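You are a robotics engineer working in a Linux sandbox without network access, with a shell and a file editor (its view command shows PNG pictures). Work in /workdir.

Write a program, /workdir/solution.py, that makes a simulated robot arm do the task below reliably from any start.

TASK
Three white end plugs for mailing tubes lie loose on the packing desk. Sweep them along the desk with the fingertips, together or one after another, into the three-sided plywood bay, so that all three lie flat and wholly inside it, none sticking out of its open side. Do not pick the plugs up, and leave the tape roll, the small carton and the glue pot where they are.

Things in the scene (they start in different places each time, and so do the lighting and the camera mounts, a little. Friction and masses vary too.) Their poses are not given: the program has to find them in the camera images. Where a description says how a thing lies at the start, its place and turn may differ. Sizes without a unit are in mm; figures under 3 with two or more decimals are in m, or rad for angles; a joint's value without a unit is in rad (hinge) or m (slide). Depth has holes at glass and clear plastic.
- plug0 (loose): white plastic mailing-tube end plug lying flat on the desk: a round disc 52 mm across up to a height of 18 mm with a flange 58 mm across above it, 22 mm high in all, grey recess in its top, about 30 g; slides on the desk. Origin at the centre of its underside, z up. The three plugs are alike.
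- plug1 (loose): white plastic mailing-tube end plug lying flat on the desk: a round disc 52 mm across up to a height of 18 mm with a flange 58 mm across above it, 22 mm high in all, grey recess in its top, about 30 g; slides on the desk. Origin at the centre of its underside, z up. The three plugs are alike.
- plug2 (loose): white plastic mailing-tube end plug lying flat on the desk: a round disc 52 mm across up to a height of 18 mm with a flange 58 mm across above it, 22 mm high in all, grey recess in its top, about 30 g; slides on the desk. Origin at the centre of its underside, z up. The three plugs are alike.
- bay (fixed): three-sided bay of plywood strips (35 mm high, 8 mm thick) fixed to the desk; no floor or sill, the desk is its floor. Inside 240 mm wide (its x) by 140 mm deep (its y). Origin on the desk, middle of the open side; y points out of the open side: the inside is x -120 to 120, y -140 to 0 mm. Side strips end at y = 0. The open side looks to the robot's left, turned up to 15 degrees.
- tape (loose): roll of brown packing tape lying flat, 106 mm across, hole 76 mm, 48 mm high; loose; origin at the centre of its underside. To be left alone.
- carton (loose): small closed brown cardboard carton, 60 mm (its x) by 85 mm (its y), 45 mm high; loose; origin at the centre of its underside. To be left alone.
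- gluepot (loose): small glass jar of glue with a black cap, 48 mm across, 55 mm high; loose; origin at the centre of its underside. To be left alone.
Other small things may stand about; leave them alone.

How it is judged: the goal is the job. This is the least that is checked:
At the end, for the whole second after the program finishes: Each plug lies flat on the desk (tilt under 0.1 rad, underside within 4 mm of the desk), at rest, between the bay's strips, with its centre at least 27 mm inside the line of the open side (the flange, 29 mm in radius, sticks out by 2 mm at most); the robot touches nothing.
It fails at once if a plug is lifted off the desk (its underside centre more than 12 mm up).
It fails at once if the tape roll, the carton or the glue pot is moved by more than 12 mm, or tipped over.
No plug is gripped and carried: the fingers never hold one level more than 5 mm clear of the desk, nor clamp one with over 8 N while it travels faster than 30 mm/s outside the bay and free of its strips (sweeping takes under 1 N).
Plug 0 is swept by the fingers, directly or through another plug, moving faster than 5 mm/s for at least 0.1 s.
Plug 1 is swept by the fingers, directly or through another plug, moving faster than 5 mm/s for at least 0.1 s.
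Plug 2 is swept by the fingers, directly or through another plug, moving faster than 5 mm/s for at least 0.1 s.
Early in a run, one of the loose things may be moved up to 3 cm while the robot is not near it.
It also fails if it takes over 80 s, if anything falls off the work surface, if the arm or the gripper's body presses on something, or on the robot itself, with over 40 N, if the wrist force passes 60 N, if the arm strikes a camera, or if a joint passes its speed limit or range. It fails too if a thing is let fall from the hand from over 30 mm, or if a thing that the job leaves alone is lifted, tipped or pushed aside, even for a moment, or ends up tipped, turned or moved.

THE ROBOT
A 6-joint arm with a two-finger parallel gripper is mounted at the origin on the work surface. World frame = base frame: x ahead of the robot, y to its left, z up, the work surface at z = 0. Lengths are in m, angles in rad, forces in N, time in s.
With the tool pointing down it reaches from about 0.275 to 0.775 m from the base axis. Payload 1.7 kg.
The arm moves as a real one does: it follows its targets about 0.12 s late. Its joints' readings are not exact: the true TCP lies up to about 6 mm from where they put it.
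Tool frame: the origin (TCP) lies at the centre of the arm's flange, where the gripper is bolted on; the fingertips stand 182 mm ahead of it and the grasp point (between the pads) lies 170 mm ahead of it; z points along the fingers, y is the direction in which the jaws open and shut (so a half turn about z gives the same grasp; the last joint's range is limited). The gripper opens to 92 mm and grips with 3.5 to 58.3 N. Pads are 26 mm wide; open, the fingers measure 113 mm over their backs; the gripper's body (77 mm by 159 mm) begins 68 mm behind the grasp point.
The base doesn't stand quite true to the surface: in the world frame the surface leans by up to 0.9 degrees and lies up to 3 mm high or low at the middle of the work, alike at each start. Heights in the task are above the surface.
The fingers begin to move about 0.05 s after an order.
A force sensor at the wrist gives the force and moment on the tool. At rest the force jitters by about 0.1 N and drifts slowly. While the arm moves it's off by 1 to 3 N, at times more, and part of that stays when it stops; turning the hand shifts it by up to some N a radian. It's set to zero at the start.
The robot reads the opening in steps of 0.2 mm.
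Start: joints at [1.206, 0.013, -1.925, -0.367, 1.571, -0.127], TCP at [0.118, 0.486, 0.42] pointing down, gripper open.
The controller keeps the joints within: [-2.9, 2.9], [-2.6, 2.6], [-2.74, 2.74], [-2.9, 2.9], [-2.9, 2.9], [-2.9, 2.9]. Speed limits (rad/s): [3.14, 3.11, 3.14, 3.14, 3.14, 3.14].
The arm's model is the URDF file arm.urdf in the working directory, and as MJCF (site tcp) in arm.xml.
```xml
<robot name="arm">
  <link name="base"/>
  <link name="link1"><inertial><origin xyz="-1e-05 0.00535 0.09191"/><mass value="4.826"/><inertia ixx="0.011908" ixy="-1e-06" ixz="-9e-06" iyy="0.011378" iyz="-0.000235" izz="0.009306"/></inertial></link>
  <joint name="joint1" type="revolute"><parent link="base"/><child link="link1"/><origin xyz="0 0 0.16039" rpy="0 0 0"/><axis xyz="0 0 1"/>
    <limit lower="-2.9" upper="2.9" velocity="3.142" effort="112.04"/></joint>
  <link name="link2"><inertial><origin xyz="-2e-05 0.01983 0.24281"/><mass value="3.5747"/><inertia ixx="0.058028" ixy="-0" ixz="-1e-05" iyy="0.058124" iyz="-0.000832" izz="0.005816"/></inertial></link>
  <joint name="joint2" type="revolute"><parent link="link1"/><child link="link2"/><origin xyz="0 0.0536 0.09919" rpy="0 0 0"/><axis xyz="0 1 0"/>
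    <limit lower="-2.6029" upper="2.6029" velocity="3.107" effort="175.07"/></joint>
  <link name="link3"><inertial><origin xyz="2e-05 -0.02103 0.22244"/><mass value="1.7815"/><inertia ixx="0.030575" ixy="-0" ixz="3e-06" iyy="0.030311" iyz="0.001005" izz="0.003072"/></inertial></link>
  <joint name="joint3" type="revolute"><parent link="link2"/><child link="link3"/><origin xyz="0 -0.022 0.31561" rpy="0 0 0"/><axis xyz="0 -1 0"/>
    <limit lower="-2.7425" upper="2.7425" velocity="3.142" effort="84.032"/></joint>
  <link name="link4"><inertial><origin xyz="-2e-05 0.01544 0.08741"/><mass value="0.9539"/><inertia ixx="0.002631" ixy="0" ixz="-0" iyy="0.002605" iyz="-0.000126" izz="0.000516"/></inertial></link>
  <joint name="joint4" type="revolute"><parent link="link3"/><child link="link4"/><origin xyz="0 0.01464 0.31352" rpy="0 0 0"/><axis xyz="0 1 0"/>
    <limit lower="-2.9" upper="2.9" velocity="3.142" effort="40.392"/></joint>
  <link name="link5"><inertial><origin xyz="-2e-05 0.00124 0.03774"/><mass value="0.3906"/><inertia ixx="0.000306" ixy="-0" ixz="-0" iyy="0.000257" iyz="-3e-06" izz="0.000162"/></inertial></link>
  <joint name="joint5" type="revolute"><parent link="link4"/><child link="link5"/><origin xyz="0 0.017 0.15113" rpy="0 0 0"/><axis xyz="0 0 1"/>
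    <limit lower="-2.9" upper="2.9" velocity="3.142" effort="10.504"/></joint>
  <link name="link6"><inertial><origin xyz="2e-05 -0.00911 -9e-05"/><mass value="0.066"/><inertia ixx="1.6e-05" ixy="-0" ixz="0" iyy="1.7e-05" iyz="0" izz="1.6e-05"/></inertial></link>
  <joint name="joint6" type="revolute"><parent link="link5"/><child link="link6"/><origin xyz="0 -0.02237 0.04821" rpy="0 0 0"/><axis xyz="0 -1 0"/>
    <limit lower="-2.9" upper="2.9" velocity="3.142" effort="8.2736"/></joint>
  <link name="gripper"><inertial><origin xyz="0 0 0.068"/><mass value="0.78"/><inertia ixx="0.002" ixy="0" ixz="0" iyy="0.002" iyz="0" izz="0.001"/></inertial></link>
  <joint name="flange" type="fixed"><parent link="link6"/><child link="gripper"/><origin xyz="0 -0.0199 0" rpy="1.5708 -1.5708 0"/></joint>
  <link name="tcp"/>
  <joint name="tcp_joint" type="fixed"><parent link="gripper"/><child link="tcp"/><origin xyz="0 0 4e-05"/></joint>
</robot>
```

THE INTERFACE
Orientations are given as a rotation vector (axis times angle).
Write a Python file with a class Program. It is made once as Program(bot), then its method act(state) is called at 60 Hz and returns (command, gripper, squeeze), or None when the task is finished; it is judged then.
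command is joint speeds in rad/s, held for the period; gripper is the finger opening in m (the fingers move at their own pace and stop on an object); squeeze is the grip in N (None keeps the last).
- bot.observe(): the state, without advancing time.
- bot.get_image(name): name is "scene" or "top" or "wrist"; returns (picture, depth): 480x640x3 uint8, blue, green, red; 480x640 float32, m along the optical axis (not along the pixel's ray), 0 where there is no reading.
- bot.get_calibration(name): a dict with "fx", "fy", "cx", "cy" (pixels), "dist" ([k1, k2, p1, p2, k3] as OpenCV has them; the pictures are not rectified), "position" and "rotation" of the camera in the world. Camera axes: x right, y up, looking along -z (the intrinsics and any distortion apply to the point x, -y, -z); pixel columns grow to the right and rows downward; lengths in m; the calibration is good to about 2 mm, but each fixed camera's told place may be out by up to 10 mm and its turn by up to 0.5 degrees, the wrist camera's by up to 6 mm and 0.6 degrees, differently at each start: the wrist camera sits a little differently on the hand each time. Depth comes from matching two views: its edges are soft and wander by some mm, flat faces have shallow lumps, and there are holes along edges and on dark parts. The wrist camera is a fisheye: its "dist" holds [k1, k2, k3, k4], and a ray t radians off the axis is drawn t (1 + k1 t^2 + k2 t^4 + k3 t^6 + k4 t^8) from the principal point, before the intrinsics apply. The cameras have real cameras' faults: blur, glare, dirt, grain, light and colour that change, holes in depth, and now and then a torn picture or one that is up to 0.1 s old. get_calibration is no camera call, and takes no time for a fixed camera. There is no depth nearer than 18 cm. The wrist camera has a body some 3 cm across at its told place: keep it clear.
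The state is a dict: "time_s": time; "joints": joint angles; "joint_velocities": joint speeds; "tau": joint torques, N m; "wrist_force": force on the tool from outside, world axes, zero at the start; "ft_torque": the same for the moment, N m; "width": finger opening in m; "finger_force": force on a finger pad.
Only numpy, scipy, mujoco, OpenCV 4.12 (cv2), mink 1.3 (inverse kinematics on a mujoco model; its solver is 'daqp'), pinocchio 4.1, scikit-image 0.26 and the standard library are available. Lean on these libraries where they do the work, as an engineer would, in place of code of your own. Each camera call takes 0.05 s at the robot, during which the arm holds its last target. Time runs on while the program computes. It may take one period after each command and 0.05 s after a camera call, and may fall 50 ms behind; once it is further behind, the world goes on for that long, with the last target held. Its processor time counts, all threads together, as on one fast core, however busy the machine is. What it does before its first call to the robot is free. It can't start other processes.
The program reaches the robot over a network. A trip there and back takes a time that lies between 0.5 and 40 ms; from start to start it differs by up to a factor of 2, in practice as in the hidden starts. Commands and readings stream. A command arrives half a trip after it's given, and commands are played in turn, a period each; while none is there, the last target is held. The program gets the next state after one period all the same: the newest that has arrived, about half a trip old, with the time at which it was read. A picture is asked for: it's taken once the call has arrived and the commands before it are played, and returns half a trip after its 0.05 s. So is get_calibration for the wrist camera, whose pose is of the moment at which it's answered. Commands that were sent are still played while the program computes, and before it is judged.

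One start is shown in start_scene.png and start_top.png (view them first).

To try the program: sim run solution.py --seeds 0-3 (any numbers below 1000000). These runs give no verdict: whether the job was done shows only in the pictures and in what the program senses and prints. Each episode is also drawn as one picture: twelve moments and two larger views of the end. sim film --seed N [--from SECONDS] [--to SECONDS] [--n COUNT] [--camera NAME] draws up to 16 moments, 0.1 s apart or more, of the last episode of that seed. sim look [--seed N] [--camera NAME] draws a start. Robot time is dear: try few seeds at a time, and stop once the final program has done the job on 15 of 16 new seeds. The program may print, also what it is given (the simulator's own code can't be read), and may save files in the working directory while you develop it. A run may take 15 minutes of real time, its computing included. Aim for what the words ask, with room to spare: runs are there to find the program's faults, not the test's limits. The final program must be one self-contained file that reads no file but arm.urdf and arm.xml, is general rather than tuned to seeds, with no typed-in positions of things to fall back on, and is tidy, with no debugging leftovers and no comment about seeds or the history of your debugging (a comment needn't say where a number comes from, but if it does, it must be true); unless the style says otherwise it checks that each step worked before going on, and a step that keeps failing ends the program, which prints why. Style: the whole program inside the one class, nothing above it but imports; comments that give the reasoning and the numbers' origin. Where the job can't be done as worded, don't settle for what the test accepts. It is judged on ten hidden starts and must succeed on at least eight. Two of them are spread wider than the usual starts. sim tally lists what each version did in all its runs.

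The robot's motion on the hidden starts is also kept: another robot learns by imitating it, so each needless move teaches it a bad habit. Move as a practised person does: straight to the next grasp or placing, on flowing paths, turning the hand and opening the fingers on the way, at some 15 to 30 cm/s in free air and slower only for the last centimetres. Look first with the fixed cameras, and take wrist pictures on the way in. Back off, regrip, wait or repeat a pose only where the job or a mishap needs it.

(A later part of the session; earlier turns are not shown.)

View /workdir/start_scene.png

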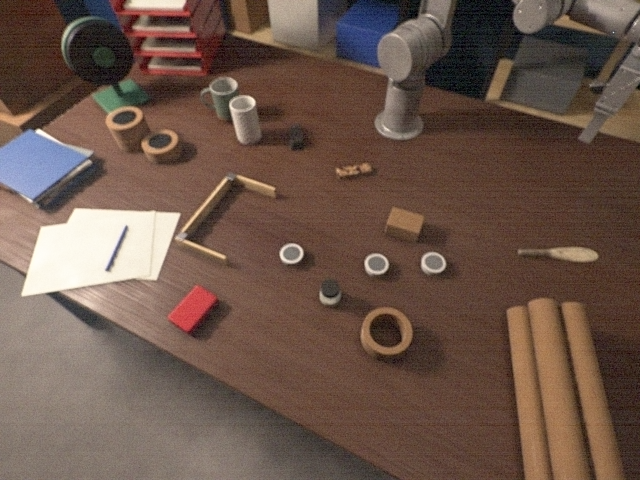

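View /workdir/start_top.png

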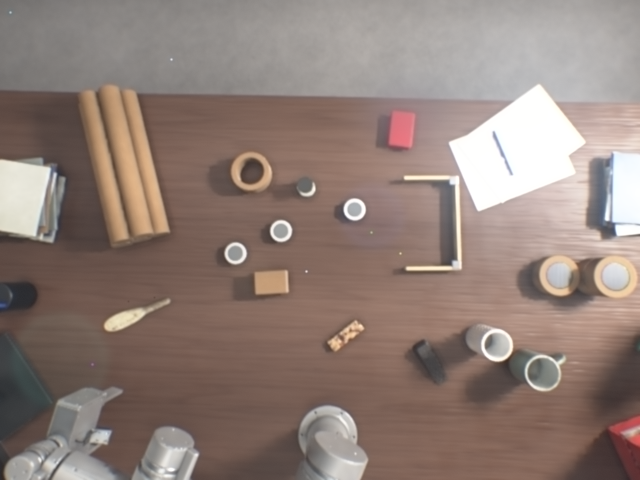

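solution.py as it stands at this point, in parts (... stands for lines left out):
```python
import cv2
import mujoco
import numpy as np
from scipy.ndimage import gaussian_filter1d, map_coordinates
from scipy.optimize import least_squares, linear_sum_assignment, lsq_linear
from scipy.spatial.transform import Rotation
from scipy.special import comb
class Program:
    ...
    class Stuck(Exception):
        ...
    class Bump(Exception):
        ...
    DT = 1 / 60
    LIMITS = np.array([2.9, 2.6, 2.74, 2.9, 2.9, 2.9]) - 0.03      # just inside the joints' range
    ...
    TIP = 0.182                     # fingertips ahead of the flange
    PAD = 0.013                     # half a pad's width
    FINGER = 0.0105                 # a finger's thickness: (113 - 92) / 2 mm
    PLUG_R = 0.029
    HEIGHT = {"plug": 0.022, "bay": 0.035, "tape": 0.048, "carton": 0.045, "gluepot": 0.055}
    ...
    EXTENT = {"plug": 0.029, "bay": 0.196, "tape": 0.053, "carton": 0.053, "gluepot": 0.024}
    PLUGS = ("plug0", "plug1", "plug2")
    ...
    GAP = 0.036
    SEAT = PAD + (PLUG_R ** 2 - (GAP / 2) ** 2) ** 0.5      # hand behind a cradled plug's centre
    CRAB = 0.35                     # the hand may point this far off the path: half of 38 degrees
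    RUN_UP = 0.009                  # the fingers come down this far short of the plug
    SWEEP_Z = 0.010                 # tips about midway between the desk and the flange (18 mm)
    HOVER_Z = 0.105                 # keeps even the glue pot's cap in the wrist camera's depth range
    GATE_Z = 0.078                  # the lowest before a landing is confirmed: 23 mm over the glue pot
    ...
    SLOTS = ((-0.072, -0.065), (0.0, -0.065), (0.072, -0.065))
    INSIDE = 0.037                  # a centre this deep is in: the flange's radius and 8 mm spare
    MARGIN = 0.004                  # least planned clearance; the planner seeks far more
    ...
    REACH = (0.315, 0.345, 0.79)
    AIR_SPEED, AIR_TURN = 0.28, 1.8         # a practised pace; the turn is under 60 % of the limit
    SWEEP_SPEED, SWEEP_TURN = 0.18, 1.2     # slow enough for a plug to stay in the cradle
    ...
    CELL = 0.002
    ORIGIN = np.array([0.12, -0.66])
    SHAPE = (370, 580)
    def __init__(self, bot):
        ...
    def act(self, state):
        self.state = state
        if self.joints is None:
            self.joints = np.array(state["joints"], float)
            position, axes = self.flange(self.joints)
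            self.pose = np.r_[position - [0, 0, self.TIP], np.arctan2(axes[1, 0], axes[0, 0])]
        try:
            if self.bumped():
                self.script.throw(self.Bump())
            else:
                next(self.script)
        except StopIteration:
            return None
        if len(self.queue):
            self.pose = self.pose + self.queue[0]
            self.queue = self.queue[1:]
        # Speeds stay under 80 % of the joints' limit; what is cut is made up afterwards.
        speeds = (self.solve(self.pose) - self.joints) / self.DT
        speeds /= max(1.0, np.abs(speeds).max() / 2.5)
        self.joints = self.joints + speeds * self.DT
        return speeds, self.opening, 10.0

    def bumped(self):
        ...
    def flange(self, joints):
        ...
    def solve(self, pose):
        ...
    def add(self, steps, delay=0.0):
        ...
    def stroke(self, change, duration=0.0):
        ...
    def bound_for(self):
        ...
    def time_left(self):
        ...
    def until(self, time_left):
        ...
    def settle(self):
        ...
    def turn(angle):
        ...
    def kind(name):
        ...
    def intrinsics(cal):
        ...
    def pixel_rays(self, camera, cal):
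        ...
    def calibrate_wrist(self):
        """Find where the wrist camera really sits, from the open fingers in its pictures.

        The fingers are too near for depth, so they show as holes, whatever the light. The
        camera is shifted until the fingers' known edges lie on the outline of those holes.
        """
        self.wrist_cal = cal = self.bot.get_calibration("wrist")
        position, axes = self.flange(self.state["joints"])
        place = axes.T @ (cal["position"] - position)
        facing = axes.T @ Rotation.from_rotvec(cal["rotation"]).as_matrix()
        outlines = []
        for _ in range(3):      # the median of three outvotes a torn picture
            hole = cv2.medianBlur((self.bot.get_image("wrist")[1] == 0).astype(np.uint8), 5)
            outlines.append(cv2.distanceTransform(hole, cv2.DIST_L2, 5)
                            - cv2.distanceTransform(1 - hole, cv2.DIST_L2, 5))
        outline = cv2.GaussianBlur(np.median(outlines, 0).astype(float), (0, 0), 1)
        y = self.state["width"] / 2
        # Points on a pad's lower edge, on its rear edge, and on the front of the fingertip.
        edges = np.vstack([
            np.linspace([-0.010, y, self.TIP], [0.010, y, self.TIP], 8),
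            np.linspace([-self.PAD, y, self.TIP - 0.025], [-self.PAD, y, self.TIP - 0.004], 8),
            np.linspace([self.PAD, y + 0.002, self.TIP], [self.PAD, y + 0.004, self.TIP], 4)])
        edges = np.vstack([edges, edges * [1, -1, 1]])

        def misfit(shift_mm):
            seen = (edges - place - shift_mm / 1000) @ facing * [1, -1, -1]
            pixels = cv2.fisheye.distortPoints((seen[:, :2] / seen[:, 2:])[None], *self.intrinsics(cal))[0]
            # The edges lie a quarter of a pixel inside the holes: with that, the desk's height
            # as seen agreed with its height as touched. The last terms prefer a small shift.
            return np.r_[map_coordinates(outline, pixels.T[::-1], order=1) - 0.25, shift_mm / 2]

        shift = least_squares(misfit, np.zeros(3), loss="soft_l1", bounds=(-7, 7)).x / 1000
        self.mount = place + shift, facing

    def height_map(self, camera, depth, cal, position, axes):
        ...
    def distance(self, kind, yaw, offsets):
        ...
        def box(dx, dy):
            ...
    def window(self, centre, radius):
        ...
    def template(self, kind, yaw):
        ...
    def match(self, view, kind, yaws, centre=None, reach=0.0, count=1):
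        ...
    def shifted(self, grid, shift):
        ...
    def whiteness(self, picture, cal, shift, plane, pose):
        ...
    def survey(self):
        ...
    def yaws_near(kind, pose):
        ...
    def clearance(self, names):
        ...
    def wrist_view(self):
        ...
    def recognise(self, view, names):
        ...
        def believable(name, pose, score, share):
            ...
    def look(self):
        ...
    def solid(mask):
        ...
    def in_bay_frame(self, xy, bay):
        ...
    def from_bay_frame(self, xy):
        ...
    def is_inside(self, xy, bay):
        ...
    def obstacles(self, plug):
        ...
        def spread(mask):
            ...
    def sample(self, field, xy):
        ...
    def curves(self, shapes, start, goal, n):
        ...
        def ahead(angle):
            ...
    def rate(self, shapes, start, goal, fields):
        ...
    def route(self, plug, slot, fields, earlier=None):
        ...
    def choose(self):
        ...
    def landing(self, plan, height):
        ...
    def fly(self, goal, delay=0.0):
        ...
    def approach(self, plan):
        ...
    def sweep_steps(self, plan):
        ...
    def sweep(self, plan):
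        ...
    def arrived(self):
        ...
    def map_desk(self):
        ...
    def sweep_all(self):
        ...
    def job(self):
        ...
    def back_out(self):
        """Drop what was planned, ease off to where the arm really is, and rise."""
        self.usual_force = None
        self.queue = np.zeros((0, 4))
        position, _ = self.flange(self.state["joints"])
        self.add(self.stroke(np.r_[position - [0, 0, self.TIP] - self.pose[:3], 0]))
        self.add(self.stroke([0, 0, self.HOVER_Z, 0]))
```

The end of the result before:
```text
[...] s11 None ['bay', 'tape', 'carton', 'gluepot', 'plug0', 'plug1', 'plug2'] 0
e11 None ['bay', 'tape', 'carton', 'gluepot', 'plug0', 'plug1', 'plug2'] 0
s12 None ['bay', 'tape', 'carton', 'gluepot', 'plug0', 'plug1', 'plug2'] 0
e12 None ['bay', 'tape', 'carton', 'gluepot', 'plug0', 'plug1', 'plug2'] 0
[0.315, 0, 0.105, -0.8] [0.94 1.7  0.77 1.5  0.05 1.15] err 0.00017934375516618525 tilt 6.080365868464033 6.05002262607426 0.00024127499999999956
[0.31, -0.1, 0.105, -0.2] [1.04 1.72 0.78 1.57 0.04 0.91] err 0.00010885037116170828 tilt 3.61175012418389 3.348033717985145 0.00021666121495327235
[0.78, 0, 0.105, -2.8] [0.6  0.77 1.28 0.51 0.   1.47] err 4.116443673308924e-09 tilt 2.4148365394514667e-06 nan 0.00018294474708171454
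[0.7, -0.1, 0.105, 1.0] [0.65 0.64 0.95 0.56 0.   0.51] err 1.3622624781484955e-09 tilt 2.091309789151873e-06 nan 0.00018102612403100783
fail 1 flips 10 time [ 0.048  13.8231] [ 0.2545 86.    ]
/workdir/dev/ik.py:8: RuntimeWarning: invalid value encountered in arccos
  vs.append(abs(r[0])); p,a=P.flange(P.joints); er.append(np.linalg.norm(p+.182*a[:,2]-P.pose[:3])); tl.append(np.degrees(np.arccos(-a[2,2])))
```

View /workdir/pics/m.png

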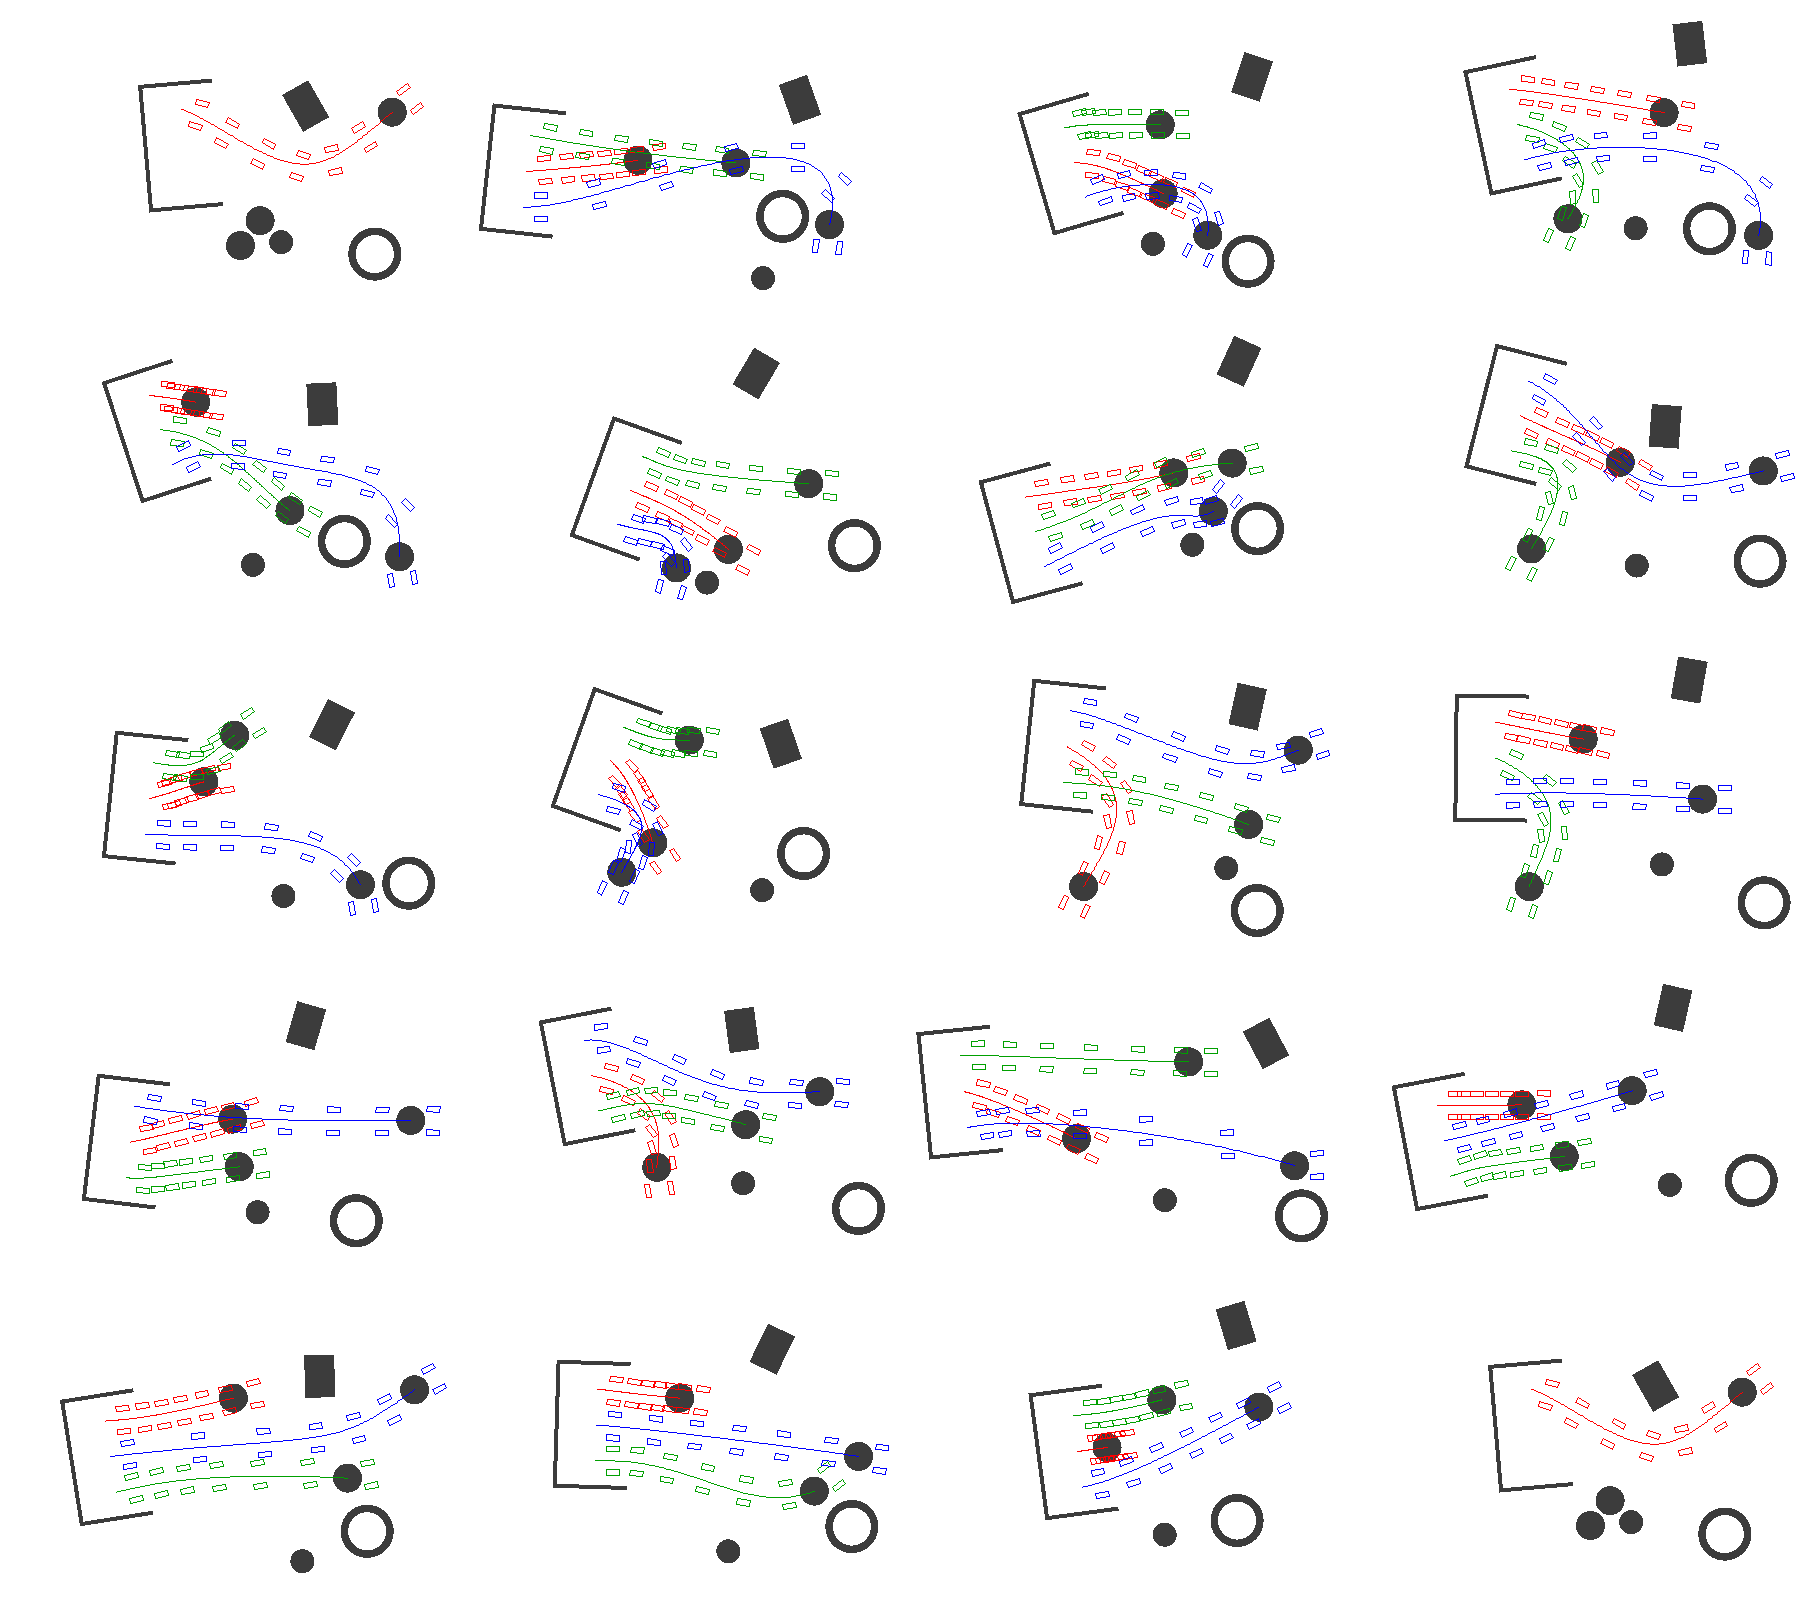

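```bash
cd /workdir; python - <<'E'
s=open('solution.py').read()
def rep(a,b):
    global s
    assert s.count(a)==1,(s.count(a),a); s=s.replace(a,b)
rep("np.r_[position - [0, 0, self.TIP], np.arctan2","np.r_[position + self.TIP * axes[:, 2], np.arctan2")
rep('''        position, _ = self.flange(self.state["joints"])
        self.add(self.stroke(np.r_[position - [0, 0, self.TIP] - self.pose[:3], 0]))''','''        position, axes = self.flange(self.state["joints"])
        self.add(self.stroke(np.r_[position + self.TIP * axes[:, 2] - self.pose[:3], 0]))''')
open('solution.py','w').write(s)
E
cat solution.py dev/wrap.txt - > dev/f1.py <<'E'
_Q=Program
class Program(_Q):
    def rate(s,*a):
        c,p,f=super().rate(*a); return c,p,f|(len(s.swept)==1)
E
cat solution.py dev/wrap.txt - > dev/f2.py <<'E'
_Q=Program
class Program(_Q):
    n=0; b=0
    def sweep_steps(s,plan):
        st=super().sweep_steps(plan); s.n+=1
        return st[:int(len(st)*.6)] if s.n==1 else st
    def bumped(s):
        if s.n==3 and s.usual_force is not None and s.pose[2]<.02:
            s.b+=1
            if s.b==50: return True
        return super().bumped()
E
sim run dev/f1.py --seeds 3-3; sim run dev/f2.py --seeds 11-11
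```

```text
seed 3: ran (28.13 s, 0.76 s of it while the program computed)
  peaks (forces smoothed over 0.04 s; joint_speed as a share of its limit): {'wrist_N': 1.73, 'joint_speed': 0.73}
  printed:
    0.00 survey None mount [-1.4 -1.2  2.3] {'bay': array([ 577.5, -283.7]), 'tape': array([712.1, 276.1]), 'carton': array([366. , 198.6]), 'gluepot': array([711.1,  78.6]), 'plug0': array([512.6,  40.3]), 'plug1': array([574.8, 267.7]), 'plug2': array([678.7, -44.3])}
       3.46 saw pl0[-0.2  4.6] pl2[3.1 0.6] can[ 1.2 -1.3] glt[0.1 2.9]
         agreed False rise 1.8 strays 1242
       4.09 saw pl0[ 0.6 -1.6] pl2[-2.   0.5] glt[-1.  -0.6]
         agreed True rise -0.3 strays 1138
    4.16 SWEEP plug2 2 from [679.8 -43.1] cost 0.32 yaw [-99.7 -83.5] room plug 43 finger 32 desk [-4.9  3.   5.3]
       7.80 saw pl2[-0.   1.2] bay[-0.3  2.4]
       9.63 saw pl0[ 2.7 -5. ] pl1[-17.    2.1] can[3.8 0.4] glt[ 3.3 -3.8]
         agreed True rise -0.1 strays 0
    9.70 SWEEP plug0 0 from [515.7  38.3] cost 0.40 yaw [89.  85.4] room plug 43 finger 33 desk [-8.1  2.1  6.9]
       13.78 saw pl0[ 0.1 -3.4] pl2[ 2.7 -0.8]
       13.91 saw pl0[-1.8 -3.6] pl2[ 3.6 -0.5]
       14.03 saw pl2[ 2.9 -0.5]
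    Looking afresh: a swept plug is not seen inside the bay.
    18.32 survey None mount [-1.4 -1.2  2.3] {'bay': array([ 577.8, -282.2]), 'tape': array([711.4, 275.4]), 'carton': array([366.4, 199.2]), 'gluepot': array([711.1,  78.2]), 'plug0': array([ 508.6, -352.2]), 'plug1': array([554.8, 268.7]), 'plug2': array([ 657. , -346.3])}
       20.59 saw pl1[3.5 3.8] tae[0.4 8.5] can[2.9 0.1]
         agreed False rise 3.4 strays 1236
       21.25 saw pl1[-2.  -2.4] tae[ 1.5 -6.5] can[ 0.8 -1.7]
         agreed True rise -0.4 strays 72
    21.32 SWEEP plug1 1 from [556.3 270.1] cost 0.63 yaw [-88.1 -88.3] room plug 34 finger 31 desk [-5.7  4.5  6.3]
       26.67 saw pl0[-5.3  3.6] pl1[0.1 2.2] pl2[-4.4  2.8] bay[-2.8  1.4]
    All three plugs are in the bay.
    final [array([-73.6, -65.6]), array([  2.9, -64.3]), array([ 75.7, -64.9])]
seed 3 drawn, picture: /workdir/pics/film_18_3.png
1 run
seed 11: stopped at 38.65 s: the program stopped with an error, or used up its computing time (38.65 s, 1.38 s of it while the program computed)
  peaks (forces smoothed over 0.04 s; joint_speed as a share of its limit): {'wrist_N': 1.54, 'joint_speed': 0.4}
  printed:
    Traceback (most recent call last):
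      File "/workdir/dev/f2.py", line 866, in act
        pickle.dump(dict(log=np.array(s.log),pics=s.bot.pics,ev=s.ev),open('/workdir/data/run_%d.pkl'%int(time.time()*10),'wb'))
        ~~~~~~~~~~~^^^^^^^^^^^^^^^^^^^^^^^^^^^^^^^^^^^^^^^^^^^^^^^^^^^^^^^^^^^^^^^^^^^^^^^^^^^^^^^^^^^^^^^^^^^^^^^^^^^^^^^^^^^^^
    OSError: [Errno 27] File too large
    0.00 survey None mount [ 3.3 -3.  -2.1] {'bay': array([ 441.7, -286.5]), 'tape': array([701.5, 267.3]), 'carton': array([329.6, 177.7]), 'gluepot': array([727.5, 100.9]), 'plug0': array([420.7, 148. ]), 'plug1': array([447.4, 284.4]), 'plug2': array([500.7, -92.8])}
       3.17 saw pl0[5.8 7.2] pl2[5.6 4.3] glt[7.1 2.8]
         agreed False rise 5.1 strays 1220
       3.82 saw pl2[-0.  -0.3]
         agreed True rise 0.2 strays 1364
    3.88 SWEEP plug2 2 from [506.3 -88.8] cost 0.28 yaw [-90.8 -90.8] room plug 43 finger 38 desk [-12.    4.1   9.1]
       6.42 saw bay[2.2 0.7]
       6.53 saw bay[2.5 0.9]
       6.71 saw bay[2.2 1.5]
    Looking afresh: a swept plug is not seen inside the bay.
    10.28 survey None mount [ 3.3 -3.  -2.1] {'bay': array([ 441.8, -285.3]), 'tape': array([701. , 266.5]), 'carton': array([329.8, 178.9]), 'gluepot': array([726.8, 100.5]), 'plug0': array([454.5, 263.7]), 'plug1': array([421.3, 148.6]), 'plug2': array([ 495.4, -255.6])}
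       13.74 saw pl2[7.8 6.9] bay[6.4 7.7]
         agreed False rise 4.7 strays 1330
       14.37 saw pl2[-0.  -0.3] bay[ 1.6 -2.3]
         agreed True rise 0.2 strays 824
    14.48 SWEEP plug2 2 from [ 503.1 -249. ] cost 0.12 yaw [-90.8 -90.9] room plug 43 finger 38 desk [-12.    3.    8.9]
       17.03 saw pl2[-0.6  0.7] bay[ 0.2 -2.3]
       19.03 saw pl0[-1.   2.6] pl1[ 2.5 -4.5] can[ 3.4 -4.6] glt[ 2.6 -5. ]
         agreed True rise 0.9 strays 718
    19.10 SWEEP plug1 1 from [431.6 150.1] cost 0.52 yaw [-96.  -91.9] room plug 33 finger 30 desk [-12.8   6.    9.5]
    Looking afresh: the fingers met something hard.
    23.38 survey None mount [ 3.3 -3.  -2.1] {'bay': array([ 442.1, -285.8]), 'tape': array([701.4, 266.4]), 'carton': array([328.6, 179.2]), 'gluepot': array([727.2, 100.7]), 'plug0': array([ 497.5, -362.2]), 'plug1': array([454. , 265.8]), 'plug2': array([423.3,  61.9])}
       25.83 saw pl1[10.2  6.7] pl2[12.2  3.9] can[10.7  2.4]
         agreed False rise 5.5 strays 1193
       26.50 saw pl2[-2.3 -0.1] glt[-2.6 -3.4]
         agreed True rise -0.2 strays 1124
    26.57 SWEEP plug2 1 from [433.2  65.7] cost 0.42 yaw [-89.7 -92.3] room plug 37 finger 39 desk [-12.4   5.3   9. ]
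       30.77 saw pl0[-0.8  0.8] pl2[-0.8  2.1] bay[-1.9  2.8]
       33.11 saw pl1[ 4.2 -3.4] tae[ 0.5 -2.4] can[4.4 2.8]
         agreed True rise 1.1 strays 30
    33.17 SWEEP plug1 0 from [465.9 267.4] cost 0.63 yaw [ -98.5 -107.1] room plug 35 finger 28 desk [-12.4   6.6   9.7]
       38.48 saw pl0[2.  4.5] pl1[-0.1  2.3] pl2[2.3 2.2] bay[-2.3  2.8]
    All three plugs are in the bay.
    final [array([ 75.3, -62.5]), array([-71.3, -63.3]), array([  2.5, -64.9])]
seed 11 drawn, picture: /workdir/pics/film_19_11.png
1 run
```

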